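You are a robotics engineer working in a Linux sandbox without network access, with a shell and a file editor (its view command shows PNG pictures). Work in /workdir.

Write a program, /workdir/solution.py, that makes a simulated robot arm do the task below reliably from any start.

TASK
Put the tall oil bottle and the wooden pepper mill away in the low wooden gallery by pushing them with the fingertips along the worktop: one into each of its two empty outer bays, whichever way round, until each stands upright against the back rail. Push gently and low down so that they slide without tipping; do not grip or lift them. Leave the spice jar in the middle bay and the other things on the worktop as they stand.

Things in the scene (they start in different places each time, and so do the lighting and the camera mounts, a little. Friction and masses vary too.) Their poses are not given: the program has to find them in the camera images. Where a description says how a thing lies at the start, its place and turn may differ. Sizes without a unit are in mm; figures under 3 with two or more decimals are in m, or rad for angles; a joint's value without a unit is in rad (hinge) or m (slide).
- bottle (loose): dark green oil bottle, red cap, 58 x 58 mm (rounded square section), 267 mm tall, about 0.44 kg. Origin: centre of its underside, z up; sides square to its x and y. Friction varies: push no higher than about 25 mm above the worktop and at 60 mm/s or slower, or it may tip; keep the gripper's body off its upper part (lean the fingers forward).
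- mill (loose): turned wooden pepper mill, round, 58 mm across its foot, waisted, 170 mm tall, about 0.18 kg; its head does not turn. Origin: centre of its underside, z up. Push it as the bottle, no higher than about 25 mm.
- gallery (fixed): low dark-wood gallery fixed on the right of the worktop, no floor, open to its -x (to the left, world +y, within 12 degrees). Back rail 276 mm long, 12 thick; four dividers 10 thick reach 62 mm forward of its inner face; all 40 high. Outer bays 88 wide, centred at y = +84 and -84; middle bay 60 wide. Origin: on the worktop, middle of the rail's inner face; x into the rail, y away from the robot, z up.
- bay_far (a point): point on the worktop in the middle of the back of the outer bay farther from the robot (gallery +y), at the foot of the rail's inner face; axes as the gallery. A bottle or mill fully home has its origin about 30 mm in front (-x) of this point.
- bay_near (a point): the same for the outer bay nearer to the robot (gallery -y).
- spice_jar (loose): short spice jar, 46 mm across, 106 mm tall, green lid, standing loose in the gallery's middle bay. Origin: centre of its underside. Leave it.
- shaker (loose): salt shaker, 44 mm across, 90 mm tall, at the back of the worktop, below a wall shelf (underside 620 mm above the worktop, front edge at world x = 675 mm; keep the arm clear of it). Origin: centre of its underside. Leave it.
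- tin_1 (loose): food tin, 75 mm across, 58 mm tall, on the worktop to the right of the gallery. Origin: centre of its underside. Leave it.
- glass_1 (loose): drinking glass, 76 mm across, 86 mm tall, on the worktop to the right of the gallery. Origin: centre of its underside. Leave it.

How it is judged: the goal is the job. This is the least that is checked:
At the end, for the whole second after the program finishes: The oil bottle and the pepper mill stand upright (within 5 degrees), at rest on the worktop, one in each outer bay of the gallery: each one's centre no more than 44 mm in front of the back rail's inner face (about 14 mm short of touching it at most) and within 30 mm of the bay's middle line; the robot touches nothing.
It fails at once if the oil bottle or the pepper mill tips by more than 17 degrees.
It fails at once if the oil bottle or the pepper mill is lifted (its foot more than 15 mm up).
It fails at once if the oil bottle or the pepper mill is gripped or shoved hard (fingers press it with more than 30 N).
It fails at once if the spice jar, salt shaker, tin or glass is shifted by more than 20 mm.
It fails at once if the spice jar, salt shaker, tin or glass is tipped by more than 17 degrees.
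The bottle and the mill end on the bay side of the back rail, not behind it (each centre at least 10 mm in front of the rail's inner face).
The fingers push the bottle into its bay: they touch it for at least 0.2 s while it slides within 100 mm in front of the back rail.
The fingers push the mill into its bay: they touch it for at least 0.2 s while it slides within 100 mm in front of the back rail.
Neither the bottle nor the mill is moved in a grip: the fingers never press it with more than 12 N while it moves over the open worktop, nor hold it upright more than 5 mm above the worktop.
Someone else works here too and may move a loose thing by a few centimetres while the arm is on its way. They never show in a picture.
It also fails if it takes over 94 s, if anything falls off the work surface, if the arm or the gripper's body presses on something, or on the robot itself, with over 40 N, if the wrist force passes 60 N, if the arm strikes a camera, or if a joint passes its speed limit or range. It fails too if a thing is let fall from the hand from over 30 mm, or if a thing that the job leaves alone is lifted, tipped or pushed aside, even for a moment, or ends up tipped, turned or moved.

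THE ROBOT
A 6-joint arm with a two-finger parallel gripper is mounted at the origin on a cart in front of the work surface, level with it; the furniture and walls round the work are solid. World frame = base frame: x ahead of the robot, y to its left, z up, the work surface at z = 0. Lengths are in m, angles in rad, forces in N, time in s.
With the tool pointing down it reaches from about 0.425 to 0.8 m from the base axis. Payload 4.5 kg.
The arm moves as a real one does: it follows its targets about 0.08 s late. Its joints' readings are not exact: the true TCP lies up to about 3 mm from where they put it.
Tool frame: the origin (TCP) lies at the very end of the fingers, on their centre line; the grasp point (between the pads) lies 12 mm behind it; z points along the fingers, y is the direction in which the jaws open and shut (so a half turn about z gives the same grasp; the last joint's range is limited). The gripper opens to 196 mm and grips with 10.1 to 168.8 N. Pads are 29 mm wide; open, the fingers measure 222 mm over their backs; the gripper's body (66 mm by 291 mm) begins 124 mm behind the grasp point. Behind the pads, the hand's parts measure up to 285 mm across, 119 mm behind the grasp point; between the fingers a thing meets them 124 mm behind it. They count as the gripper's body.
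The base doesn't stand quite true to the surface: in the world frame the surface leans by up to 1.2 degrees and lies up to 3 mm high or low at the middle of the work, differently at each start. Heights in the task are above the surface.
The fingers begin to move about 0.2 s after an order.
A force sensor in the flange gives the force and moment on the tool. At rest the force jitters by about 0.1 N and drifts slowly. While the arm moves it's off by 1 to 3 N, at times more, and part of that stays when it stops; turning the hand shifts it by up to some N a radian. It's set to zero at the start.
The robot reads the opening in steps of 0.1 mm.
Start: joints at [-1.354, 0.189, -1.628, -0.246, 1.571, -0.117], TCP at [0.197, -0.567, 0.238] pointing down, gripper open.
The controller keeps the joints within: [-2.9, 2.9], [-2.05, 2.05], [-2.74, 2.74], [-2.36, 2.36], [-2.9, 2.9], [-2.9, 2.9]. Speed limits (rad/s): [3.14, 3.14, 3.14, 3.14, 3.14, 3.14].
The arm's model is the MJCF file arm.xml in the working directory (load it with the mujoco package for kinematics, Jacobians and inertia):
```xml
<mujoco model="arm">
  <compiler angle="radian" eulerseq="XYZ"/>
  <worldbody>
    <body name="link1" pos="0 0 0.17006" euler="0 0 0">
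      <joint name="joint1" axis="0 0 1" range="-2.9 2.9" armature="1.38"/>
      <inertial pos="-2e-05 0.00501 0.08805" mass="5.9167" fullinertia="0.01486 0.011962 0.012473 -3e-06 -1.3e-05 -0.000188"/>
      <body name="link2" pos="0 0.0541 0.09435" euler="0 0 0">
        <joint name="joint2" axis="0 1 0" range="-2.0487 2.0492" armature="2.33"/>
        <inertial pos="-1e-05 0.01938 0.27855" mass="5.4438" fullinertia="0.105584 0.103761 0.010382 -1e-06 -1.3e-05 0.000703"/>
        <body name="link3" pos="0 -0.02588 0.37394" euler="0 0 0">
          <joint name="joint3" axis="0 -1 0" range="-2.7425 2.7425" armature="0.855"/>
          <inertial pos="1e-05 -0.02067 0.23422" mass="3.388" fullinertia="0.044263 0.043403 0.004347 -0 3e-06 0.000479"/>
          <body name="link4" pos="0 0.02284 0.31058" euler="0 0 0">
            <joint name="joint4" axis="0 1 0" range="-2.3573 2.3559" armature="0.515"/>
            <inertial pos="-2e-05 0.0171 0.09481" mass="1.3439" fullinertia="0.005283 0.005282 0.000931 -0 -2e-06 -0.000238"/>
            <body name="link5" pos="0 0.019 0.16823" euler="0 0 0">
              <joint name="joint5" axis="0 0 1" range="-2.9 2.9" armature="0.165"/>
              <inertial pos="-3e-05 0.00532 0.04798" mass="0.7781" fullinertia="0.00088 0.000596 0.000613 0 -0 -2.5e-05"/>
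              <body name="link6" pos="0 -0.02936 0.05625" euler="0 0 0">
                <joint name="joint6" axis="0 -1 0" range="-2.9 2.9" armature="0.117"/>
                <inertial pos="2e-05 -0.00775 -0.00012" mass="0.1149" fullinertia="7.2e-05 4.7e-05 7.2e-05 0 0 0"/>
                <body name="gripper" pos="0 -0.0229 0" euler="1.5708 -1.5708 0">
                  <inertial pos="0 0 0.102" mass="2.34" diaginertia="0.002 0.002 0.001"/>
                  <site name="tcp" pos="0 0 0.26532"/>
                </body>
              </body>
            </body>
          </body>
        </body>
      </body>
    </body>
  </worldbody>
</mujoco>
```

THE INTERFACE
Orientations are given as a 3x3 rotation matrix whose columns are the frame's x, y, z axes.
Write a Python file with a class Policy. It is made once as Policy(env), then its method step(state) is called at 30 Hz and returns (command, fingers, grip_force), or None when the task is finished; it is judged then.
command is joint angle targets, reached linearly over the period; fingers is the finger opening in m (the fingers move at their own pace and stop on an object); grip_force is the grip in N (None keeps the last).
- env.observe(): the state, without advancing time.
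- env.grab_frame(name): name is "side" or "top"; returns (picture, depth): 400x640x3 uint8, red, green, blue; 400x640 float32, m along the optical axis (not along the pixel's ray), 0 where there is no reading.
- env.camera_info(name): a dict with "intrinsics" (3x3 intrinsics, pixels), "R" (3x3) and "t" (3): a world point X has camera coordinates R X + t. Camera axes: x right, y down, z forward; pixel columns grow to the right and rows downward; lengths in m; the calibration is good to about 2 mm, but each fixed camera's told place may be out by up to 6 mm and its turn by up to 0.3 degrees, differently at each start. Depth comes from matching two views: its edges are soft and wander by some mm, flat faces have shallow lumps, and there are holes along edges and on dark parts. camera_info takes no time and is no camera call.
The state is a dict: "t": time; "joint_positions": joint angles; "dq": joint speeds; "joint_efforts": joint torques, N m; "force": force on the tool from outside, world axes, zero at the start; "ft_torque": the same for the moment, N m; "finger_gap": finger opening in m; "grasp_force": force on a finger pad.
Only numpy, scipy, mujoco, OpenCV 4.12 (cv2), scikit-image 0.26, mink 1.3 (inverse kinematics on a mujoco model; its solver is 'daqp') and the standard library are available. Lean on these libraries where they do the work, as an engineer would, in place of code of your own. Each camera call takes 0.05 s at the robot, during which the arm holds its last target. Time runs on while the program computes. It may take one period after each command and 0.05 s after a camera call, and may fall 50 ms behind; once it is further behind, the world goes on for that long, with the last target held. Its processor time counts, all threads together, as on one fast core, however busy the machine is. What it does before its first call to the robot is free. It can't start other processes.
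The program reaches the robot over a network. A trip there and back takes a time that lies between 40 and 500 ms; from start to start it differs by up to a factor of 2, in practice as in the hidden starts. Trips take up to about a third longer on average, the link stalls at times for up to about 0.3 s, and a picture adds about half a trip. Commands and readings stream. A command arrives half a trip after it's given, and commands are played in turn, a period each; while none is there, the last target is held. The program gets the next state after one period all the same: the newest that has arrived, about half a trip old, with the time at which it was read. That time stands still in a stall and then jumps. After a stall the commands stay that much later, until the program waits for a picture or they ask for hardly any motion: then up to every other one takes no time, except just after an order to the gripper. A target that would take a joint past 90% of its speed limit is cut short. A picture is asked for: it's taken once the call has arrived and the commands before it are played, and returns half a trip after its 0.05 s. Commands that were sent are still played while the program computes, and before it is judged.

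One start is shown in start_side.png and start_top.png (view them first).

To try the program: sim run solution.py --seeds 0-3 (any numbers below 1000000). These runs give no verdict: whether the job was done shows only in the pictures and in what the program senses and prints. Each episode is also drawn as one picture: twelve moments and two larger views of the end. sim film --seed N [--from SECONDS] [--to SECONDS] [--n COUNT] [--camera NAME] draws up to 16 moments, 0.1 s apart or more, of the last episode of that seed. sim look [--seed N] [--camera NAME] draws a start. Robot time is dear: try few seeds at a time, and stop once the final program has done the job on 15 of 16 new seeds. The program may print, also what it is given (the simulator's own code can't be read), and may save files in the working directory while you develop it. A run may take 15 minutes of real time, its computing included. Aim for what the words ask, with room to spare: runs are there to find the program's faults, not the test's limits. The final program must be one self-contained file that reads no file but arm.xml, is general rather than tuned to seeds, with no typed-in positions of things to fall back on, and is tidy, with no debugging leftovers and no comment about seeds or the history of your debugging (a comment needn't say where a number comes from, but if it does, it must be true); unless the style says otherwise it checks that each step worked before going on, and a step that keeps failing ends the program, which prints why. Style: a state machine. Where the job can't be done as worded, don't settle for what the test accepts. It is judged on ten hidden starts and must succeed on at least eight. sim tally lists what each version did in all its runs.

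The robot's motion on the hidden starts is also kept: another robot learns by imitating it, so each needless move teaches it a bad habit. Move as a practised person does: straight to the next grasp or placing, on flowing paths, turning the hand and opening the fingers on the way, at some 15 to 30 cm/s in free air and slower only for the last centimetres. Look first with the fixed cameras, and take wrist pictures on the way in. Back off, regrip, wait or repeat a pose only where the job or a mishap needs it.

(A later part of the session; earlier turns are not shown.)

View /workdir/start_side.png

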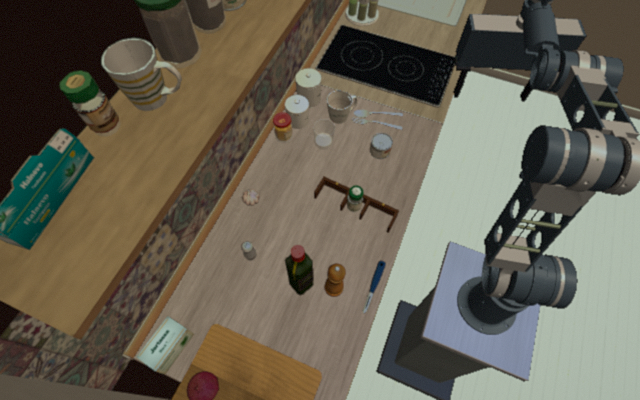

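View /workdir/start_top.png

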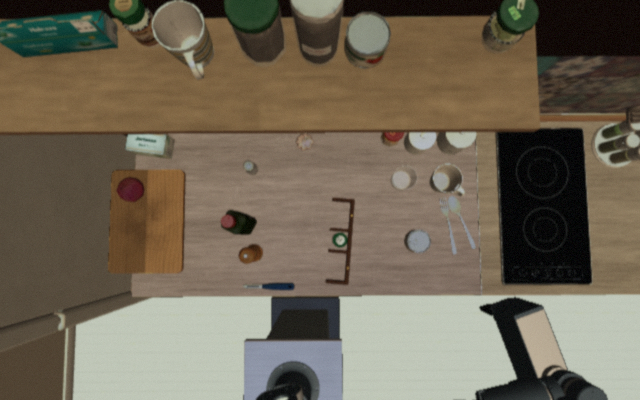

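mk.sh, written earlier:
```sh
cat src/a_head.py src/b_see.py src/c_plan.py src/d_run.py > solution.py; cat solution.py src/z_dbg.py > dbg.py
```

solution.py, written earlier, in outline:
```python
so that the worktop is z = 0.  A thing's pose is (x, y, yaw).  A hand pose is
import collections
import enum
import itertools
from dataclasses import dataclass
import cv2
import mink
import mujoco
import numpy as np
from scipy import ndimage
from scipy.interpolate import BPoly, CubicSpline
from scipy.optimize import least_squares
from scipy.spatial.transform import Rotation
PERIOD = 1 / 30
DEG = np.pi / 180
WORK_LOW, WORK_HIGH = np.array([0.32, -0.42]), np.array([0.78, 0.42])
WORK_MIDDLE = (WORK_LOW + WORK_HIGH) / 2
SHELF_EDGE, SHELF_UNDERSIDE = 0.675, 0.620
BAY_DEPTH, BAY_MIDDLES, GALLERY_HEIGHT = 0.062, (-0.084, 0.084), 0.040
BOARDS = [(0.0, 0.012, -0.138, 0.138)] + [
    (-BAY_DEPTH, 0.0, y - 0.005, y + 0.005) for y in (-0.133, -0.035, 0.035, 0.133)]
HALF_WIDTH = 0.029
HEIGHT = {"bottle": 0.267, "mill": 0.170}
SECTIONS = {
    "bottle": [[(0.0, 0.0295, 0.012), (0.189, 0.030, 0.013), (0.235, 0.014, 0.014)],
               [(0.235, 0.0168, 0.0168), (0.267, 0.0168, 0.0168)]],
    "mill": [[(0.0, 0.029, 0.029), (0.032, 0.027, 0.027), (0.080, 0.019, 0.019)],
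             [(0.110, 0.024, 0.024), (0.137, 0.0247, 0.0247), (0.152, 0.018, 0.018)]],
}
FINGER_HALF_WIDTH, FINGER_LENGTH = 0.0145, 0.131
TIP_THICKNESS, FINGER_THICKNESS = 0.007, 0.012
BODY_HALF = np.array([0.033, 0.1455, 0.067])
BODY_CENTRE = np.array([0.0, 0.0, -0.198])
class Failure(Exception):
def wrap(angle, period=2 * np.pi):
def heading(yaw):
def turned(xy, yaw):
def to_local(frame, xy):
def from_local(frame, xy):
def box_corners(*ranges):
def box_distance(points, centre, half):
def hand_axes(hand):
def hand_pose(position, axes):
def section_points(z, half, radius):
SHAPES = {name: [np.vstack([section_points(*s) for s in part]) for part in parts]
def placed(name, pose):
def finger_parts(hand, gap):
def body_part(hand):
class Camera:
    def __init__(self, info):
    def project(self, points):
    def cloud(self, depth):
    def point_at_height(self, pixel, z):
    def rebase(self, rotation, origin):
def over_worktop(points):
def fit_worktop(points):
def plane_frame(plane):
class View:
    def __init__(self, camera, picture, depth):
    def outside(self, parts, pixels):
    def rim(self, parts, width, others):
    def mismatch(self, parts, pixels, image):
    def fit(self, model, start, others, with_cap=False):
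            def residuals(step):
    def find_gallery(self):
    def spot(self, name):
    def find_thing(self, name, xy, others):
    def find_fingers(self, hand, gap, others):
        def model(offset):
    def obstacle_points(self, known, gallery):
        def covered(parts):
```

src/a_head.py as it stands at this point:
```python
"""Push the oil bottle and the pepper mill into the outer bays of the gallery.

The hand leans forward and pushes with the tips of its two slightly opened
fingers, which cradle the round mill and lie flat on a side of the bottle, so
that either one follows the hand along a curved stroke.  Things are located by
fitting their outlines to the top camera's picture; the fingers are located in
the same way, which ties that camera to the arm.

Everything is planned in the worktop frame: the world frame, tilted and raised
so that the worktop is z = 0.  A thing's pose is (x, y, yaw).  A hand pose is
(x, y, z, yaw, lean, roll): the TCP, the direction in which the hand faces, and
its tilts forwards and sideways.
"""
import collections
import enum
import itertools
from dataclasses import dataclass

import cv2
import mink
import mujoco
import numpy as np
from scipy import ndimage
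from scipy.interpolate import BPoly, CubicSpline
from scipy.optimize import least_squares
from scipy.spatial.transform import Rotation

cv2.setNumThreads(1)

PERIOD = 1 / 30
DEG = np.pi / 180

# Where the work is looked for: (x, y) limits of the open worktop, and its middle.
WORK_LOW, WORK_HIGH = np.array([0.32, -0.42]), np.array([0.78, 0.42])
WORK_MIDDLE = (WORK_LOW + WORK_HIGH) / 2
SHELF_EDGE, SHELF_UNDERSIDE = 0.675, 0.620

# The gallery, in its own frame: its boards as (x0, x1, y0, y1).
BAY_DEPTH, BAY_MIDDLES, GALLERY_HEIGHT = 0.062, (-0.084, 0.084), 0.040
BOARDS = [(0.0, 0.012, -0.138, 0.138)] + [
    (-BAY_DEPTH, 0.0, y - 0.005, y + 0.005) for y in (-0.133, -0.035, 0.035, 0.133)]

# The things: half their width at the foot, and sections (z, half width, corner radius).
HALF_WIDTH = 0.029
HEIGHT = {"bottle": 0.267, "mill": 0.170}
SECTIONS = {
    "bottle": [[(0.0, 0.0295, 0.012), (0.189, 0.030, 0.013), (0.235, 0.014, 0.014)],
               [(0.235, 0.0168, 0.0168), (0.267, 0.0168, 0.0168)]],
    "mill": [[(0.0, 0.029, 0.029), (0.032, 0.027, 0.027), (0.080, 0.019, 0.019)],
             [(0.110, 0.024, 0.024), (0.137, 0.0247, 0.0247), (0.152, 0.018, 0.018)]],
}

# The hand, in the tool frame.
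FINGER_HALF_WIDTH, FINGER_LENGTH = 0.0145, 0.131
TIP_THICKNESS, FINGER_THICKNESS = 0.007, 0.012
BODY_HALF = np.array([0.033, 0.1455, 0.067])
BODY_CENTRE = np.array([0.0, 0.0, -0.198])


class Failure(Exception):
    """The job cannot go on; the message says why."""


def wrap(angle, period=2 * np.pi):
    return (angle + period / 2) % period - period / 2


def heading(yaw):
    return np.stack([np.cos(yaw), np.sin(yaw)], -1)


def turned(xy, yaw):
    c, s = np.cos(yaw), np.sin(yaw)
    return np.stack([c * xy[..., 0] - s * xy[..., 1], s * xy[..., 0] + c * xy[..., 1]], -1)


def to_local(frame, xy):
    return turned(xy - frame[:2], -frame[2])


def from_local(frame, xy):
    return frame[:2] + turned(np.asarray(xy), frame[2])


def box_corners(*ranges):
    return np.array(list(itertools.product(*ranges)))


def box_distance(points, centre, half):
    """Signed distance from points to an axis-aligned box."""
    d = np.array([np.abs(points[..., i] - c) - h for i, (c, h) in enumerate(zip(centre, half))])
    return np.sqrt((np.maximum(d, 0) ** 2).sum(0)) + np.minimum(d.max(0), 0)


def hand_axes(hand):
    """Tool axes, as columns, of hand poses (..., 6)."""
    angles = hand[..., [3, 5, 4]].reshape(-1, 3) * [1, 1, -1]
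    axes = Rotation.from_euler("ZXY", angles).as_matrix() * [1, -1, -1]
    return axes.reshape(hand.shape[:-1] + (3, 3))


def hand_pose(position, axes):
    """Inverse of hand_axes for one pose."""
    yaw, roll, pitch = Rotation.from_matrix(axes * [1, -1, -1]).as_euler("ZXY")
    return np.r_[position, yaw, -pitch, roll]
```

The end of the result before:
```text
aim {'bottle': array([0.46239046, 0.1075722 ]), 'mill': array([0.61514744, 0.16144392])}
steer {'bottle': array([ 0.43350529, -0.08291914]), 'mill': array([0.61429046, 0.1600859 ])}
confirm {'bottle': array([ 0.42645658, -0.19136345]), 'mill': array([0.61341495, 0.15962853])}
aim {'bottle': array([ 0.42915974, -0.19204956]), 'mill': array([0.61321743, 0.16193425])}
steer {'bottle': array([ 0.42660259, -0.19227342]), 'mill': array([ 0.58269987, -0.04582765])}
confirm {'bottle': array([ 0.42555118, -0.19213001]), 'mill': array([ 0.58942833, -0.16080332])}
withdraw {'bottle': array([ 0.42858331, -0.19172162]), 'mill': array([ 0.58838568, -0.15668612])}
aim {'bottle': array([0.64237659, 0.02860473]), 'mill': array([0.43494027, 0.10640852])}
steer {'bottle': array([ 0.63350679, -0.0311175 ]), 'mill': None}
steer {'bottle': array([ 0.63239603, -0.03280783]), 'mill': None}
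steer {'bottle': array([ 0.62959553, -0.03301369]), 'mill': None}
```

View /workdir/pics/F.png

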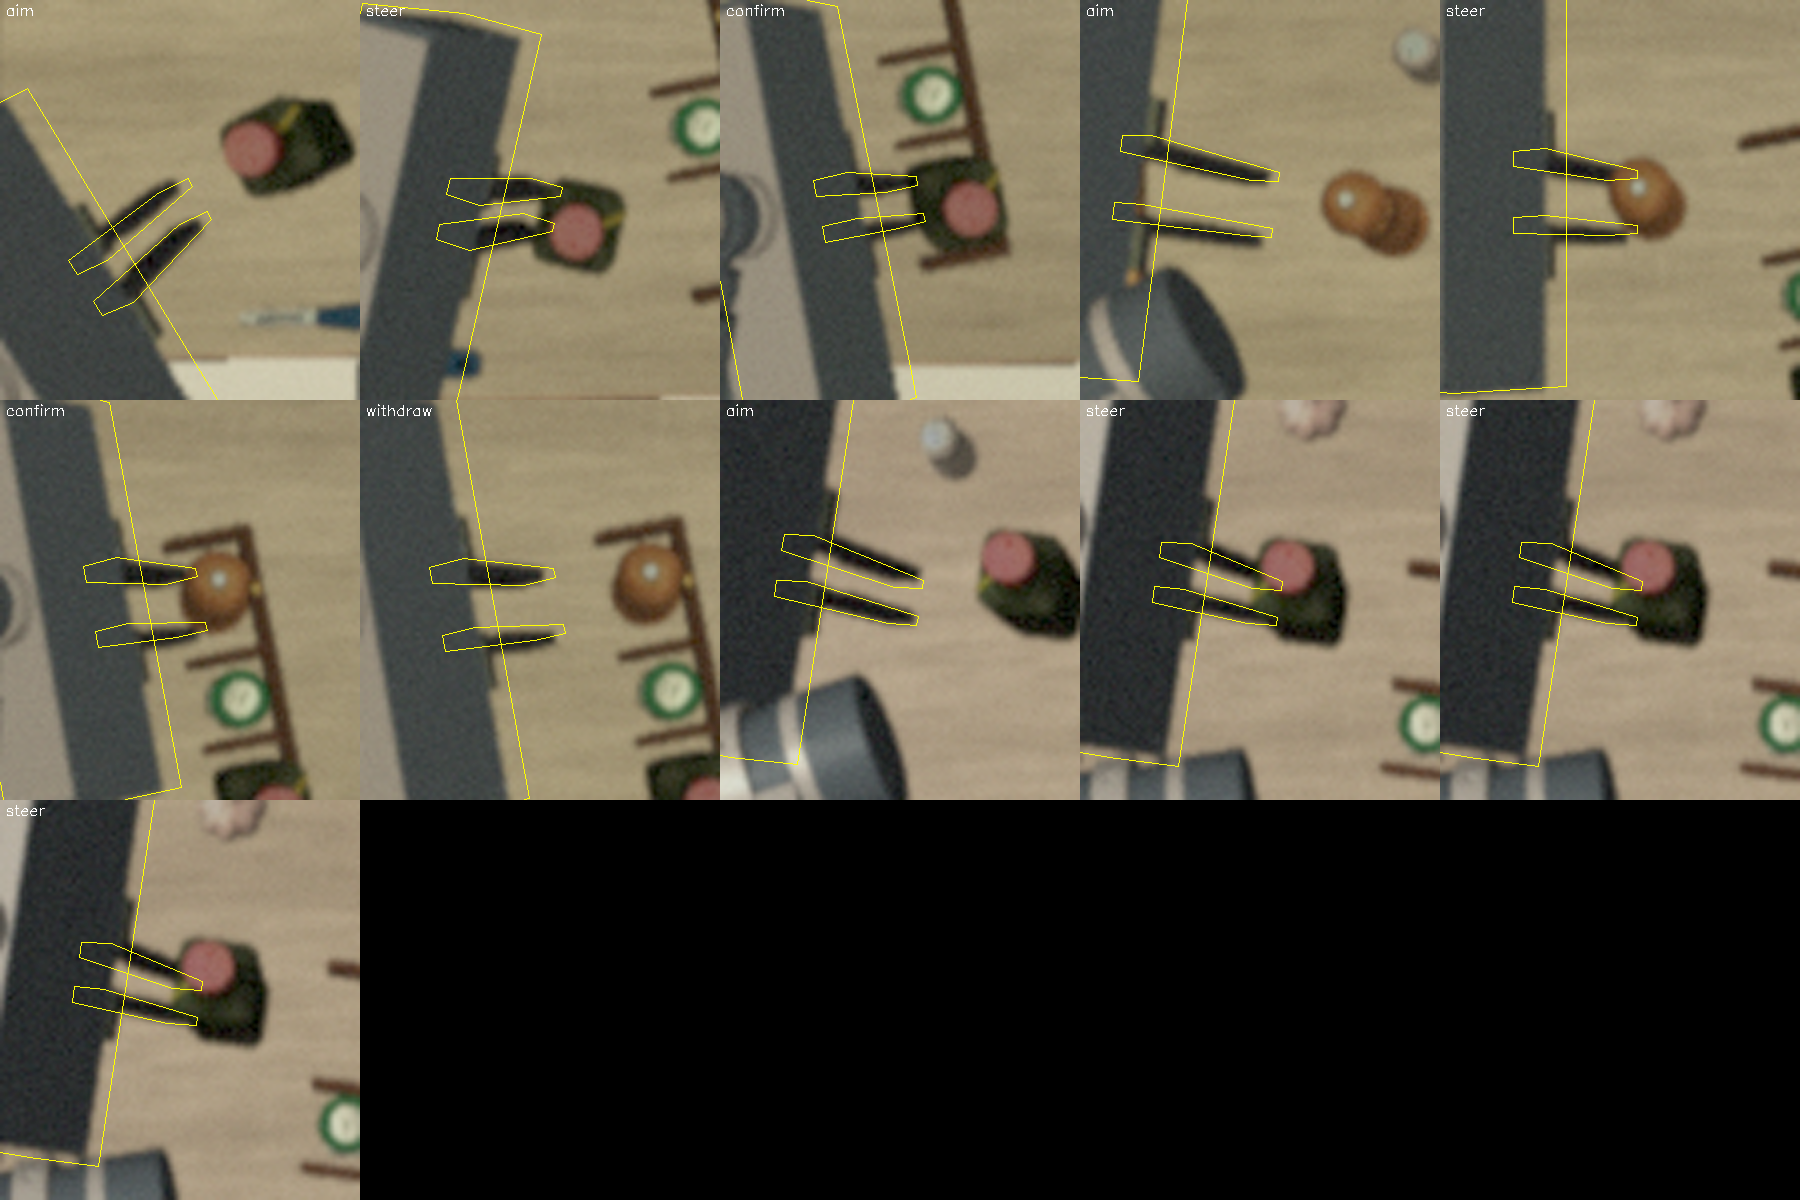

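```bash
cd /workdir; cat > v6.py <<'E'
import pickle,sys
from solution import *
import solution
np.set_printoptions(precision=1,suppress=True,linewidth=200)
of=View.fit
def fit(s,m,st,o,**k):
    r=of(s,m,st,o,**k);print('fit',np.array(st)*1e3,r[0]*1e3,round(r[1],3),len(s.rim(m(r[0]),3,o)));return r
View.fit=fit
for k in sys.argv[1:]:
  d=pickle.load(open(f'data/r_{k}.pkl','rb'));arm=Arm(np.zeros(6),*d['arm'])
  for st,n,(im,z),obs,cam,gap in d['frames']:
    if st not in('aim','withdraw'): continue
    c=Camera(d['info']);c.R,c.t=cam;v=View(c,im,z);h=arm.hand(obs['joint_positions']);v.find_fingers(h,gap,[])
  for i,(st,t,h,hm,f,gf,q) in enumerate(d['log']):
    if k=='955576' and abs(t-4)<.1: print(t,hm[:3]*1e3)
    if k=='1070469' and st in('push','seat') and (i%8==0 or 17.2<t<18.5 or 31.2<t<32.2): print(st,'%.2f'%t,h[:3]*1e3,(hm-h)[:3]*1e3,np.r_[turned(f[:2],-h[3]),f[2]],'%.1f'%gf)
E
python v6.py 1070469 955576
```

```text
fit [0. 4.] [-2.2  6.2] 0.127 377
fit [-4.  4.] [-3.9  6.3] 0.139 466
fit [-4.  4.] [-3.7  7.2] 0.124 250
push 5.69 [418.3 198.8  52.9] [-1.6  2.2  2.8] [-2.1 -0.5  2.4] 0.0
push 5.96 [433.5 181.4  31.2] [-11.8  13.   16.4] [-3.2 -1.3  2.1] 0.0
push 6.22 [437.5 163.4  17.5] [-1.2 11.6  7. ] [-2.8  1.2  1. ] 0.0
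push 6.49 [441.3 153.7  15.8] [-2.6  5.2  0.5] [-1.   0.4  0.9] 0.0
push 6.76 [444.8 146.9  15.8] [-2.1  4.4  0.1] [-2.  -0.2  2. ] 0.0
push 7.03 [446.9 141.2  15.9] [-1.6  3.8 -0.1] [-2.   0.3  2.1] 0.0
push 7.29 [449.2 134.4  15.9] [-2.1  4.8 -0.7] [-3.6 -0.   1.3] 0.7
push 7.56 [452.1 125.8  16. ] [-2.1  6.  -0.3] [-3.  -0.2  0.6] 0.5
push 7.83 [454.8 116.8  16. ] [-1.8  6.  -0.1] [-4.1 -0.5  1.2] 0.5
push 8.09 [457.2 107.8  16. ] [-1.6  5.9 -0. ] [-3.5 -0.5  1.1] 0.5
push 8.36 [459.3  99.   16. ] [-1.4  5.9 -0. ] [-2.6 -1.3  0.5] 0.5
push 8.62 [461.1  90.2  16. ] [-1.2  5.8  0. ] [-3.8 -0.5  1. ] 0.5
push 8.89 [462.6  81.6  16. ] [-1.   5.7  0. ] [-3.  -1.3  0.7] 0.5
push 9.16 [463.8  73.   16. ] [-0.8  5.7  0. ] [-2.6 -0.9  1.5] 0.5
push 9.43 [464.8  64.4  16. ] [-0.6  5.7  0. ] [-2.9 -1.6  0.3] 0.6
push 9.69 [465.4  55.9  16. ] [-0.4  5.7  0.1] [-3.7 -0.4  1.6] 0.6
push 9.96 [465.8  47.3  15.9] [-0.1  5.7  0.1] [-2.4 -1.7  0.8] 0.6
push 10.22 [465.8  38.6  15.8] [0.1 5.8 0.1] [-2.8 -1.7  1.4] 0.7
push 10.49 [465.6  29.8  15.8] [0.3 5.9 0.1] [-3.7 -1.3  2.9] 0.8
push 10.76 [465.   20.8  15.7] [0.5 6.  0.1] [-3.  -2.1  2. ] 0.8
push 11.03 [463.9  11.5  15.6] [0.7 6.2 0.1] [-3.5 -1.8  2.5] 0.8
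push 11.29 [462.5   1.9  15.5] [1.  6.3 0.1] [-2.4 -1.8  2.2] 0.8
push 11.56 [460.6  -8.2  15.3] [1.3 6.5 0.2] [-3.1 -2.5  2.3] 0.8
push 11.82 [458.  -18.9  15.1] [1.8 7.1 0.2] [-2.4 -2.5  2.7] 0.8
push 12.09 [454.8 -30.2  14.9] [2.2 7.5 0.2] [-2.7 -1.9  2.6] 0.8
push 12.36 [450.9 -42.   14.6] [2.7 7.9 0.2] [-2.4 -2.4  2. ] 0.7
push 12.62 [448.4 -48.8  14.5] [1.6 3.1 0.3] [-2.6 -2.2  2.1] 0.7
seat 13.05 [446.1 -55.8  14.3] [2.1 6.2 0.2] [-3.6 -2.5  3.8] 0.9
seat 13.32 [442.3 -67.   14. ] [2.3 7.4 0. ] [-3.6 -2.   3. ] 0.8
seat 13.58 [438.6 -77.2  13.7] [2.2 6.7 0.2] [-1.9 -2.8  1.5] 0.7
seat 13.85 [435.4 -86.4  13.4] [2.3 6.  0.7] [-3.4 -2.1  0.7] 0.6
seat 14.12 [432.6 -94.8  13.1] [2.  5.4 0.4] [-2.9 -1.3  2.5] 0.8
seat 14.38 [ 430.2 -102.3   12.9] [1.6 4.9 0.3] [-2.8 -2.3  2.7] 0.8
seat 14.65 [ 428.2 -109.3   12.7] [1.3 4.6 0.1] [-3.  -1.3  3.3] 0.8
seat 14.92 [ 426.4 -115.6   12.5] [1.2 4.1 0.1] [-4.  -1.9  3. ] 0.8
seat 15.18 [ 424.8 -121.5   12.4] [ 1.   3.9 -0. ] [-3.1 -0.7  1.5] 0.7
seat 15.45 [ 423.4 -127.2   12.5] [ 0.8  3.8 -0.2] [-2.4 -0.4  1.4] 0.6
seat 15.72 [ 422.3 -133.    12.7] [ 0.6  3.8 -0.2] [-3.3 -0.5  0.7] 0.6
seat 15.98 [ 421.5 -138.9   12.9] [ 0.5  4.1 -0.3] [-2.8 -0.8  1. ] 0.6
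seat 16.25 [ 421.1 -144.6   13.2] [-0.3  4.  -0.5] [-3.6 -0.6  0.7] 0.6
seat 16.52 [ 421.1 -148.7   13.5] [-0.1  2.6 -0.2] [-3.4 -0.5  0.8] 0.6
seat 16.78 [ 421.2 -151.4   13.6] [-0.3  1.7 -0.6] [-2.8 -0.1  1.4] 0.7
seat 17.05 [ 421.3 -153.1   13.7] [-0.3  1.1 -0.4] [-3.   0.1  0.8] 0.6
seat 17.22 [ 421.3 -153.9   13.8] [-0.2  0.9 -0.2] [-3.8 -0.   0.3] 0.5
seat 17.25 [ 421.3 -154.1   13.8] [-0.2  0.9 -0.2] [-3.7  0.2  0.2] 0.5
seat 17.28 [ 421.4 -154.2   13.8] [-0.2  0.9 -0.2] [-3.4  0.4  0.7] 0.5
seat 17.32 [ 421.4 -154.4   13.8] [-0.1  0.8 -0.1] [-3.3  0.4  0.1] 0.5
seat 17.35 [ 421.4 -154.5   13.8] [-0.1  0.8 -0.1] [-3.2  0.4 -0.7] 0.5
seat 17.38 [ 421.4 -154.7   13.8] [-0.1  0.8 -0.1] [-3.5  0.5 -0.6] 0.5
seat 17.42 [ 421.4 -154.8   13.8] [-0.1  0.8 -0.1] [-3.4  0.2 -0.1] 0.5
seat 17.45 [ 421.4 -155.    13.8] [-0.1  0.8 -0.1] [-3.6  0.3  0.3] 0.5
seat 17.48 [ 421.4 -155.1   13.8] [-0.1  0.8 -0.1] [-3.4  0.6  0. ] 0.5
seat 17.52 [ 421.5 -155.3   13.8] [-0.1  0.8 -0.1] [-2.9  0.6 -0. ] 0.5
seat 17.55 [ 421.5 -155.4   13.8] [-0.1  0.8 -0.1] [-3.3  0.2 -0.1] 0.5
seat 17.58 [ 421.5 -155.6   13.8] [-0.1  0.8 -0.1] [-3.3  0.7  0.1] 0.5
seat 17.62 [ 421.5 -155.7   13.9] [-0.1  0.8 -0.1] [-3.6  0.2 -0.1] 0.5
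seat 17.65 [ 421.5 -155.9   13.9] [-0.1  0.8 -0.1] [-3.1 -0.  -0.1] 0.5
seat 17.68 [ 421.5 -156.    13.9] [-0.1  0.8 -0.1] [-3.5 -0.1 -0.4] 0.5
seat 17.72 [ 421.6 -156.2   13.9] [-0.1  0.8 -0.1] [-3.9  0.4 -0.3] 0.5
seat 17.75 [ 421.6 -156.3   13.9] [-0.1  0.8 -0.1] [-3.7  0.6  0.2] 0.5
seat 17.78 [ 421.6 -156.4   13.9] [-0.1  0.8 -0. ] [-4.3  0.8  0.2] 0.5
seat 17.82 [ 421.6 -156.6   13.9] [-0.1  0.8 -0. ] [-3.9  0.2  0.1] 0.5
seat 17.85 [ 421.7 -156.8   13.9] [-0.1  0.9 -0. ] [-4.   0.9  0.6] 0.5
seat 17.88 [ 421.7 -157.    13.9] [-0.1  0.9 -0. ] [-3.7  0.9  0.7] 0.5
seat 17.92 [ 421.7 -157.2   13.9] [-0.2  0.9 -0. ] [-3.8  0.9  0.4] 0.5
seat 17.95 [ 421.8 -157.4   13.9] [-0.2  1.  -0. ] [-3.9  0.2  0.3] 0.5
seat 17.98 [ 421.8 -157.6   13.9] [-0.2  1.   0. ] [-3.8 -0.2 -0.2] 0.5
seat 18.02 [ 421.8 -157.8   13.9] [-0.2  1.   0.1] [-3.7 -0.1  0.4] 0.5
seat 18.05 [ 421.9 -158.    13.9] [-0.2  1.   0.1] [-3.6  0.3  0.3] 0.5
seat 18.08 [ 421.9 -158.2   13.9] [-0.3  1.   0.1] [-3.4  0.4  0.1] 0.5
seat 18.12 [ 421.9 -158.4   13.9] [-0.3  1.   0.2] [-2.9  0.6  0.3] 0.6
seat 18.15 [ 422.  -158.6   13.9] [-0.2  1.   0.3] [-3.   0.3  0.3] 0.5
seat 18.18 [ 422.  -158.8   13.9] [-0.2  1.   0.4] [-2.9  0.2  0.9] 0.5
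seat 18.22 [ 422.1 -159.    13.9] [-0.2  1.   0.4] [-4.7 -0.3  1.1] 1.7
seat 18.25 [ 421.9 -158.3   14. ] [-0.1  0.3  0.2] [-6.5  0.   2.3] 2.6
seat 18.28 [ 421.8 -157.7   14.1] [ 0.1 -0.4  0.1] [-8.6 -1.   4.4] 3.5
seat 18.32 [ 421.7 -157.    14.2] [ 0.3 -1.1 -0.1] [-10.3  -2.1   5.7] 4.5
push 21.79 [626.9 253.5  49. ] [0.6 4.2 4.8] [-2.3 -1.2  1.5] 0.0
push 22.06 [624.1 230.7  24.8] [ 2.1 16.5 16.4] [-2.4 -0.5  2.4] 0.0
push 22.32 [622.  213.2  14.4] [ 0.7 10.4  3.5] [-1.8 -1.1  0.2] 0.0
push 22.59 [620.8 203.7  13.4] [0.7 5.7 0. ] [-2.4 -1.5  2.5] 0.0
push 22.86 [619.8 195.8  13.4] [0.8 5.4 0.1] [-2.6 -0.8  2.4] 0.0
push 23.12 [618.4 187.2  13.4] [0.9 6.  0. ] [-1.4 -1.4  1.2] 0.0
push 23.39 [616.6 175.4  13.4] [1.3 8.3 0.1] [-2.2 -1.   1.3] 0.2
push 23.66 [614.6 162.2  13.4] [ 1.3  8.8 -0. ] [-1.7 -1.4  1.3] 0.2
push 23.93 [612.7 149.   13.4] [ 1.3  8.7 -0. ] [-2.3 -1.   1.2] 0.2
push 24.19 [610.7 135.9  13.4] [ 1.3  8.7 -0. ] [-2.5 -1.   2.1] 0.2
push 24.46 [608.7 122.7  13.4] [ 1.3  8.7 -0. ] [-1.8 -1.2  1.4] 0.2
push 24.73 [606.7 109.5  13.4] [ 1.3  8.7 -0. ] [-2.4 -1.1  1.6] 0.2
push 24.99 [604.7  96.4  13.4] [1.4 8.7 0. ] [-2.3 -0.6  1. ] 0.2
push 25.26 [602.6  83.4  13.4] [ 1.4  8.7 -0. ] [-2.6 -0.9  1.2] 0.2
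push 25.52 [600.6  70.3  13.4] [ 1.3  8.6 -0. ] [-1.8 -0.8  0.8] 0.2
push 25.79 [598.6  57.3  13.4] [ 1.3  8.6 -0. ] [-2.2 -1.5  1. ] 0.2
push 26.06 [596.6  44.4  13.4] [1.3 8.6 0. ] [-1.8  0.2  0.8] 0.2
push 26.32 [594.7  31.4  13.4] [ 1.3  8.6 -0. ] [-3.  -0.2  1.1] 0.2
push 26.59 [592.9  18.5  13.4] [1.2 8.6 0. ] [-3.2 -1.7  0.8] 0.2
push 26.86 [591.3   5.5  13.4] [1.1 8.6 0. ] [-2.4 -0.9  1.4] 0.2
push 27.12 [589.7  -7.4  13.4] [ 1.   8.6 -0. ] [-1.6 -0.9  1.3] 0.2
push 27.39 [588.4 -20.4  13.4] [ 0.9  8.6 -0. ] [-3.2 -1.2  0.9] 0.2
seat 27.66 [587.9 -25.3  13.4] [0.1 1.7 0. ] [-1.3 -1.2  1.1] 0.2
seat 28.08 [587.4 -34.5  13.4] [0.4 7.8 0.1] [-3.2  0.1  1.3] 0.2
seat 28.35 [587.  -47.6  13.4] [0.7 8.7 0.9] [-2.  -0.   1.7] 0.2
seat 28.62 [586.7 -60.6  13.4] [0.4 8.6 0.5] [-2.7 -0.8  1.7] 0.4
seat 28.88 [586.7 -73.5  13.4] [0.1 8.5 0.1] [-2.9 -0.2  2.4] 0.4
seat 29.15 [586.9 -85.8  13.4] [-0.1  8.1  0. ] [-3.2 -0.1  2.2] 0.4
seat 29.42 [587.2 -97.4  13.5] [-0.2  7.6  0. ] [-2.8 -0.1  2. ] 0.4
seat 29.68 [ 587.3 -108.    13.5] [-0.2  6.7  0.1] [-3.2  0.2  1.5] 0.4
seat 29.95 [ 587.7 -117.7   13.5] [-0.2  6.2  0. ] [-3.   0.3  1.7] 0.4
seat 30.22 [ 588.1 -126.3   13.5] [-0.3  5.5  0. ] [-3.9  0.3  1.2] 0.4
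seat 30.48 [ 588.4 -131.7   13.5] [-0.2  3.1 -0. ] [-3.8  0.4  1.9] 0.4
seat 30.75 [ 588.6 -134.5   13.6] [-0.1  1.7 -0. ] [-3.6 -0.5  1.9] 0.4
seat 31.02 [ 588.7 -136.2   13.6] [-0.1  1.1 -0. ] [-2.4 -0.1  1.7] 0.4
seat 31.22 [ 588.8 -137.1   13.6] [-0.1  0.8 -0. ] [-3.1 -0.3  2.1] 0.4
seat 31.25 [ 588.8 -137.3   13.6] [-0.1  0.8 -0. ] [-3.  -0.1  1.9] 0.4
seat 31.28 [ 588.8 -137.4   13.6] [-0.1  0.9 -0. ] [-2.2 -0.5  2.1] 0.4
seat 31.32 [ 588.8 -137.6   13.6] [-0.1  0.9 -0. ] [-2.7 -0.5  1.8] 0.4
seat 31.35 [ 588.8 -137.7   13.6] [-0.1  0.9  0. ] [-2.5 -0.4  2. ] 0.4
seat 31.38 [ 588.8 -137.9   13.6] [-0.1  0.9 -0. ] [-2.1 -0.1  1.9] 0.4
seat 31.42 [ 588.8 -138.1   13.6] [-0.1  0.9 -0. ] [-2.5  0.   2.4] 0.4
seat 31.45 [ 588.8 -138.2   13.6] [-0.1  0.9 -0. ] [-2.4 -0.7  2.1] 0.4
seat 31.48 [ 588.8 -138.4   13.6] [-0.1  0.9 -0. ] [-2.7 -0.3  2.1] 0.4
seat 31.52 [ 588.9 -138.5   13.6] [-0.1  0.8 -0. ] [-2.4 -0.4  2.2] 0.4
seat 31.55 [ 588.9 -138.7   13.6] [-0.1  0.8 -0. ] [-2.3 -0.5  2.1] 0.4
seat 31.58 [ 588.9 -138.8   13.6] [-0.1  0.8 -0. ] [-2.6 -0.8  2.1] 0.4
seat 31.62 [ 588.9 -138.9   13.6] [-0.1  0.8 -0. ] [-3.2 -0.8  2.1] 0.4
seat 31.65 [ 588.9 -139.1   13.6] [-0.1  0.7 -0. ] [-3.3 -0.9  2.3] 0.4
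seat 31.68 [ 588.9 -139.3   13.6] [-0.1  0.8 -0. ] [-3.2 -0.7  1.5] 0.4
seat 31.72 [ 589.  -139.5   13.6] [-0.1  0.9 -0. ] [-3.  -0.9  1.7] 0.4
seat 31.75 [ 589.  -139.7   13.6] [-0.1  0.9  0. ] [-2.9 -0.7  1.6] 0.4
seat 31.78 [ 589.  -139.8   13.6] [-0.1  0.9  0. ] [-3.5 -0.6  1.7] 0.4
seat 31.82 [ 589.1 -140.    13.6] [-0.2  1.  -0. ] [-3.4 -1.1  2.1] 0.4
seat 31.85 [ 589.1 -140.2   13.6] [-0.2  1.   0. ] [-3.5 -1.   2.1] 0.4
seat 31.88 [ 589.1 -140.4   13.6] [-0.2  1.  -0. ] [-3.1 -1.   1.9] 0.4
seat 31.92 [ 589.2 -140.6   13.6] [-0.3  1.  -0. ] [-3.9 -0.1  1.9] 0.6
seat 31.95 [ 589.2 -140.8   13.6] [-0.3  1.2 -0.1] [-4.6 -0.2  2.5] 0.8
seat 31.98 [ 589.  -140.1   13.5] [-0.2  0.4 -0.1] [-5.2  0.3  3.1] 1.0
seat 32.02 [ 588.9 -139.4   13.5] [ 0.  -0.4 -0.1] [-5.9  0.3  3.4] 1.3
seat 32.05 [ 588.7 -138.7   13.4] [ 0.2 -1.2 -0.1] [-6.3  0.2  4. ] 1.6
fit [4. 0.] [3.9 0.6] 0.116 439
3.925 [517.2  75.6 180.2]
3.9583 [522.   82.4 176.4]
3.9833 [525.8  87.3 173.5]
4.025 [532.2  95.2 168.2]
4.05 [536.1  99.7 164.9]
4.0833 [541.5 105.4 160.2]
```

```bash
cd /workdir; cat > v7.py <<'E'
import pickle,sys
from solution import *
ims=[]
for k in sys.argv[1:]:
  d=pickle.load(open(f'data/r_{k}.pkl','rb'));arm=Arm(np.zeros(6),*d['arm'])
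  for st,n,(im,z),obs,cam,gap in d['frames']:
    if st not in('aim','withdraw'): continue
    c=Camera(d['info']);c.R,c.t=cam;v=View(c,im,z);h=arm.hand(obs['joint_positions'])
    R=[];of=View.fit
    def fit(s,m,st,o,**k):
        r=of(s,m,st,o,**k);R.append((m(r[0]),o));print(r);return r
    View.fit=fit;v.find_fingers(h,gap,[]);View.fit=of
    P,o=R[0];px=v.rim(P,3,o);E=np.full((400,640),.5);E[px[:,1],px[:,0]]=.5+.5*v.mismatch(P,px,v.solid)
    u0=(c.project(h[:3])-[45,25]).astype(int);sl=np.s_[u0[1]:u0[1]+50,u0[0]:u0[0]+60]
    ims.append(cv2.resize((np.vstack([v.solid[sl],E[sl]])*255).astype(np.uint8),None,fx=7,fy=7,interpolation=0))
cv2.imwrite('pics/F.png',np.hstack(ims))
E
python v7.py 1070469 955576
```

View /workdir/pics/F.png

```text
(array([-0.00224144,  0.00616472]), 0.1273209549071618)
(array([-0.00394909,  0.0062615 ]), 0.13948497854077252)
(array([-0.00371938,  0.00724765]), 0.124)
(array([0.00391588, 0.00057274]), 0.11617312072892938)
```

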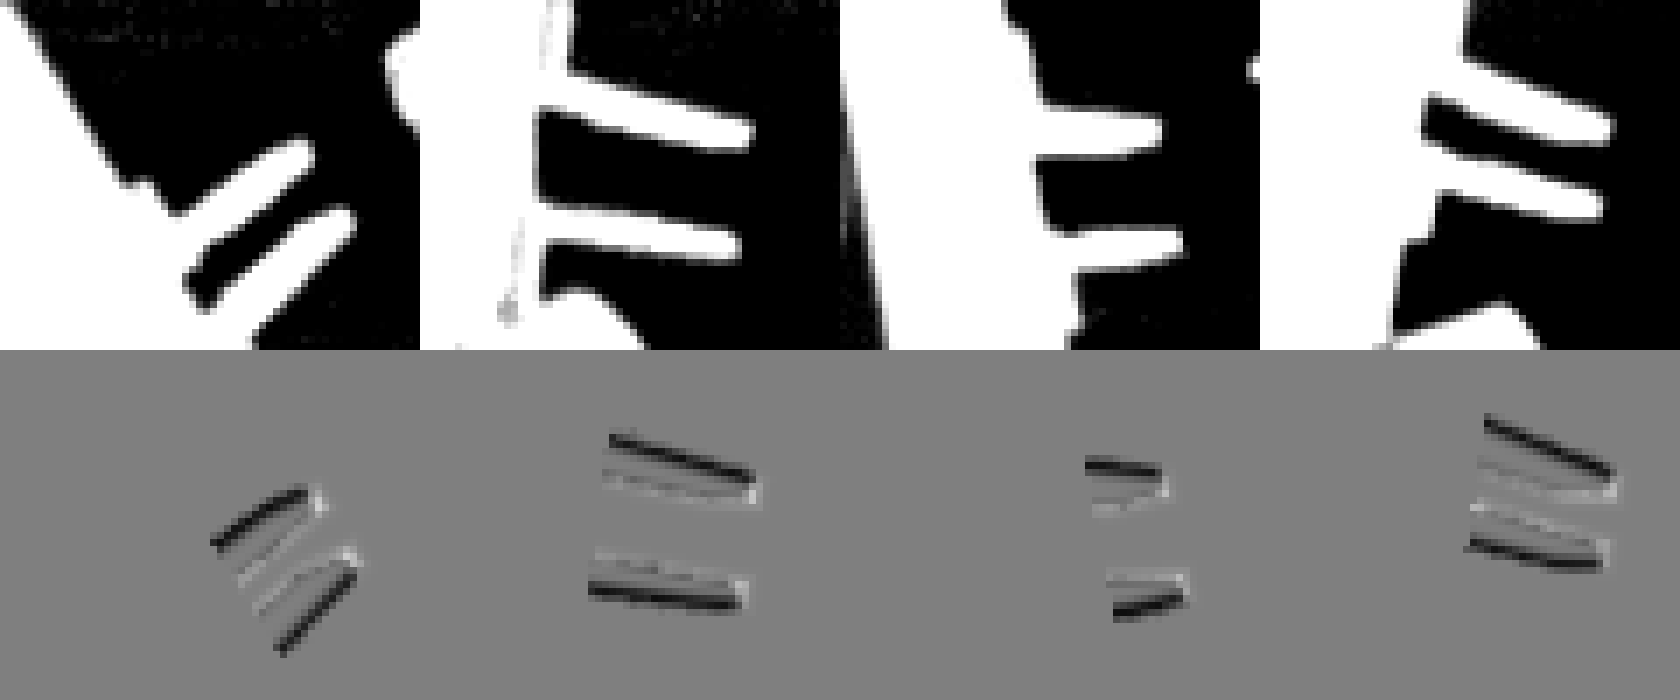

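```bash
cd /workdir; export OMP_NUM_THREADS=1 OPENBLAS_NUM_THREADS=1; sed -i 's/TIP_THICKNESS, FINGER_THICKNESS = 0.007, 0.012/TIP_THICKNESS, FINGER_THICKNESS = 0.010, 0.013/' src/a_head.py; sh mk.sh; python v7.py 1070469 955576
cat > t6.py <<'E'
import sys,solution
oo=solution.optimise
import numpy as np
def opt(terms,start,scale,ev):
    r=oo(terms,start,scale,ev)
    if len(start)==12 and r[2]>.011:
        s=terms(r[0][None])[1][0];i=s.argmax();print('   route',round(r[2]*1e3,1),(divmod(i,4) if i<128 else 'z'),r[0].round(2))
    return r
solution.optimise=opt
solution.room_making_stroke=lambda *a:None
exec(open('t5.py').read())
E
for s in 1 2 3; do python t6.py $s 72 > l$s & done; wait; cat l1 l2 l3 | grep -v noplan | cut -c1-220
```

```text
(array([-0.00347284,  0.00783188]), 0.03291139240506329)
(array([-0.00370386,  0.00752814]), 0.030181086519114688)
(array([-0.00375488,  0.00780992]), 0.033707865168539325)
(array([0.00422283, 0.00125494]), 0.025423728813559324)
   route 11.7 (np.int64(26), np.int64(0)) [ 0.33 -0.47  0.21  0.04 -0.2  -0.02  0.78 -0.43  0.62  0.73 -0.01 -0.03]
   route 19.1 (np.int64(29), np.int64(0)) [ 0.32 -0.57  0.2   0.47 -0.17  0.04  0.48 -1.    0.06  0.73 -0.15  0.29]
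   route 25.4 (np.int64(27), np.int64(0)) [ 0.32 -0.61  0.25  0.6  -0.57  0.18  0.45 -0.83  0.34  0.79 -0.18  0.04]
29  bottle c1.6 L0.15 route 0.76 zmax 0.30 ready 0.10; mill c0.8 L0.32 route 0.41 zmax 0.14 ready 0.05; [0.51 0.1  0.05 0.06 0.12 0.07] dq 1.94 [1.35 0.95 2.65 2.34 1.61 2.66]
   route 25.7 (np.int64(25), np.int64(0)) [ 0.3  -0.46  0.19  0.01 -0.09  0.18  0.81 -0.59  0.49  0.74  0.07 -0.05]
   route 24.0 (np.int64(24), np.int64(0)) [ 0.36 -0.45  0.27  0.7  -0.48 -0.01  0.58  0.07  0.55  0.75 -0.26 -0.05]
   route 20.6 (np.int64(24), np.int64(0)) [ 0.27 -0.41  0.19  0.17 -0.3   0.4   0.97 -0.34  0.23  0.69  0.08 -0.  ]
   route 21.3 (np.int64(24), np.int64(0)) [ 0.53 -0.4   0.16  0.36 -0.36 -0.05  0.63 -0.11  0.63  0.75 -0.19 -0.07]
32  FAIL noroute{'bottle': (array([-0.214,  0.193]), 2), 'mill': (array([-0.415,  0.258]), -7)} [0.45 0.28] dq 0.00 [1.35 0.19 1.63 0.25 1.57 0.12]
   route 25.7 (np.int64(21), np.int64(1)) [ 0.67 -0.04  0.08  0.75 -0.22  0.4   0.89  0.18 -0.16  0.68  0.2   0.07]
   route 28.1 (np.int64(22), np.int64(1)) [ 0.68 -0.    0.11  0.71 -0.48  0.26  0.95  0.25 -0.01  0.62  0.23  0.07]
   route 32.4 (np.int64(24), np.int64(1)) [ 0.7  -0.09  0.03  0.57 -0.17  0.3   1.06 -0.16  0.17  0.59  0.43  0.  ]
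bad 11 stage 0
22  mill c0.5 L0.26 route 0.98 zmax 0.24 ready 0.05; bottle c0.1 L0.12 route 0.51 zmax 0.18 ready 0.05; [0.51 0.13 0.05 0.04 0.12 0.04] dq 2.22 [1.35 1.03 2.53 1.75 1.57 2.38]
   route 15.8 (np.int64(21), np.int64(0)) [ 0.57 -0.1  -0.01  0.67 -0.04  0.84  0.87 -0.06 -0.29  0.66  0.19  0.11]
   route 16.7 (np.int64(20), np.int64(0)) [ 0.57 -0.13 -0.03  0.69 -0.02  0.87  0.87 -0.07 -0.31  0.66  0.2   0.12]
   route 13.8 (np.int64(21), np.int64(0)) [ 0.56 -0.1   0.    0.77  0.01  0.82  0.83 -0.08 -0.32  0.67  0.21  0.12]
   route 16.5 (np.int64(21), np.int64(0)) [ 0.58 -0.12 -0.01  0.65  0.04  0.83  0.9  -0.18 -0.25  0.64  0.27  0.09]
33  mill c1.9 L0.18 route 0.78 zmax 0.24 ready 0.10; FAIL noroute{'bottle': (array([-0.251,  0.171]), 19), 'mill': (array([-0.207,  0.044]), -6)} [0.58 0.11 0.05 0.07 0.37] dq 1.35 [1.35 0.82 2.64 2.25 1.64 1.41]
   route 25.3 (np.int64(22), np.int64(1)) [ 0.63 -0.05  0.06  0.29 -0.16  0.49  1.27 -0.12  0.02  0.54  0.44 -0.07]
   route 24.5 (np.int64(23), np.int64(1)) [ 0.64 -0.01  0.12  0.23  0.24  0.32  1.24 -0.37  0.11  0.59  0.44 -0.06]
   route 18.5 (np.int64(23), np.int64(2)) [ 0.35 -0.39  0.18  0.66 -0.43  0.02  0.53  0.27  0.6   0.73 -0.22 -0.03]
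   route 18.6 (np.int64(23), np.int64(2)) [ 0.35 -0.39  0.17  0.67 -0.44  0.03  0.53  0.28  0.58  0.73 -0.23 -0.02]
   route 11.9 (np.int64(28), np.int64(0)) [ 0.34 -0.5   0.2   0.36 -0.13  0.29  0.71 -0.71  0.05  0.72  0.12  0.04]
   route 19.8 (np.int64(25), np.int64(2)) [ 0.25 -0.36  0.23  0.51 -0.36 -0.58  0.43  0.21  1.01  0.74 -0.23 -0.05]
56  FAIL noroute{'bottle': (array([-0.33 ,  0.182]), -2), 'mill': (array([-0.209,  0.138]), -7)} [0.49 0.27] dq 0.00 [1.35 0.19 1.63 0.25 1.57 0.12]
   route 16.8 (np.int64(25), np.int64(0)) [ 0.3  -0.43  0.17  0.32 -0.33 -0.03  0.62 -0.    0.62  0.79 -0.11 -0.03]
   route 19.6 (np.int64(26), np.int64(0)) [ 0.33 -0.52  0.22  0.11 -0.22  0.1   0.84 -0.85  0.09  0.75  0.05  0.05]
   route 17.2 (np.int64(25), np.int64(0)) [ 0.36 -0.38  0.12  0.41 -0.4   0.02  0.58  0.04  0.6   0.79 -0.13 -0.02]
   route 17.4 (np.int64(26), np.int64(0)) [ 0.34 -0.47  0.24  0.28 -0.35 -0.26  0.51  0.02  0.76  0.8  -0.16 -0.02]
59  FAIL noroute{'bottle': (array([-0.321,  0.129]), 29), 'mill': (array([-0.376,  0.029]), 11)} [0.79 0.32] dq 0.00 [1.35 0.19 1.63 0.25 1.57 0.12]
bad 11 stage 0
20  bottle c0.7 L0.17 route 0.81 zmax 0.33 ready 0.15; mill c1.4 L0.41 route 0.56 zmax 0.23 ready 0.07; [0.45 0.09 0.08 0.08 0.09 0.1 ] dq 1.51 [1.35 1.05 2.65 2.34 1.64 2.44]
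25  bottle c1.0 L0.37 route 1.12 zmax 0.34 ready 0.05; mill c0.8 L0.18 route 0.55 zmax 0.13 ready 0.05; [0.69 0.11 0.05 0.11 0.14 0.12] dq 2.29 [1.35 1.33 2.65 1.8  1.6  2.82]
   route 13.2 (np.int64(26), np.int64(0)) [ 0.4  -0.04  0.11  0.33 -0.06 -0.37  0.38 -0.16  0.8   0.71  0.3   0.08]
   route 13.5 (np.int64(25), np.int64(2)) [ 0.4  -0.05  0.09  0.31 -0.11 -0.22  0.48 -0.03  0.8   0.73  0.25  0.  ]
   route 32.2 (np.int64(22), np.int64(0)) [ 0.37  0.04  0.13  0.41 -0.01  0.49  0.9  -0.52  0.18  0.71  0.29 -0.09]
   route 12.5 (np.int64(25), np.int64(2)) [ 0.4  -0.04  0.1   0.33 -0.22 -0.35  0.45  0.02  0.89  0.74  0.24 -0.02]
38  mill c1.2 L0.22 route 0.89 zmax 0.27 ready 0.06; FAIL noroute{'bottle': (array([-0.138,  0.192]), -4), 'mill': (array([-0.189,  0.053]), -8)} [0.61 0.11 0.05 0.08 0.31] dq 1.07 [1.35 0.52 2.65 1.54 1.59 2.2 ]
   route 15.9 (np.int64(27), np.int64(1)) [ 0.29 -0.52  0.17  0.33 -0.36  0.44  0.79 -0.79 -0.06  0.69  0.17  0.09]
   route 15.5 (np.int64(27), np.int64(1)) [ 0.35 -0.56  0.23  0.59 -0.54  0.41  0.64 -0.76  0.05  0.73  0.18  0.06]
   route 16.0 (np.int64(27), np.int64(1)) [ 0.3  -0.46 -0.01  0.73  0.16  0.49  0.61 -0.55  0.14  0.72  0.01  0.04]
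   route 16.3 (np.int64(28), np.int64(1)) [ 0.34 -0.46  0.18  0.31  0.18  0.28  0.67 -0.78  0.33  0.71  0.04  0.01]
64  FAIL noroute{'bottle': (array([-0.149,  0.123]), 5), 'mill': (array([-0.225,  0.178]), 4)} [0.65 0.36] dq 0.00 [1.35 0.19 1.63 0.25 1.57 0.12]
   route 32.7 (np.int64(25), np.int64(0)) [ 0.38 -0.49  0.22  0.21 -0.53 -0.54  0.99 -0.51  0.89  0.67  0.27  0.05]
   route 32.8 (np.int64(24), np.int64(0)) [ 0.34 -0.44  0.26 -0.12 -0.06 -0.09  1.47 -0.98  0.46  0.44  0.56  0.24]
70  bottle c1.1 L0.27 route 0.92 zmax 0.24 ready 0.05; mill c0.8 L0.32 route 0.51 zmax 0.21 ready 0.05; [0.51 0.12 0.06 0.05 0.08 0.05] dq 1.67 [1.35 0.97 2.58 2.34 1.66 2.55]
bad 9 stage 0
```

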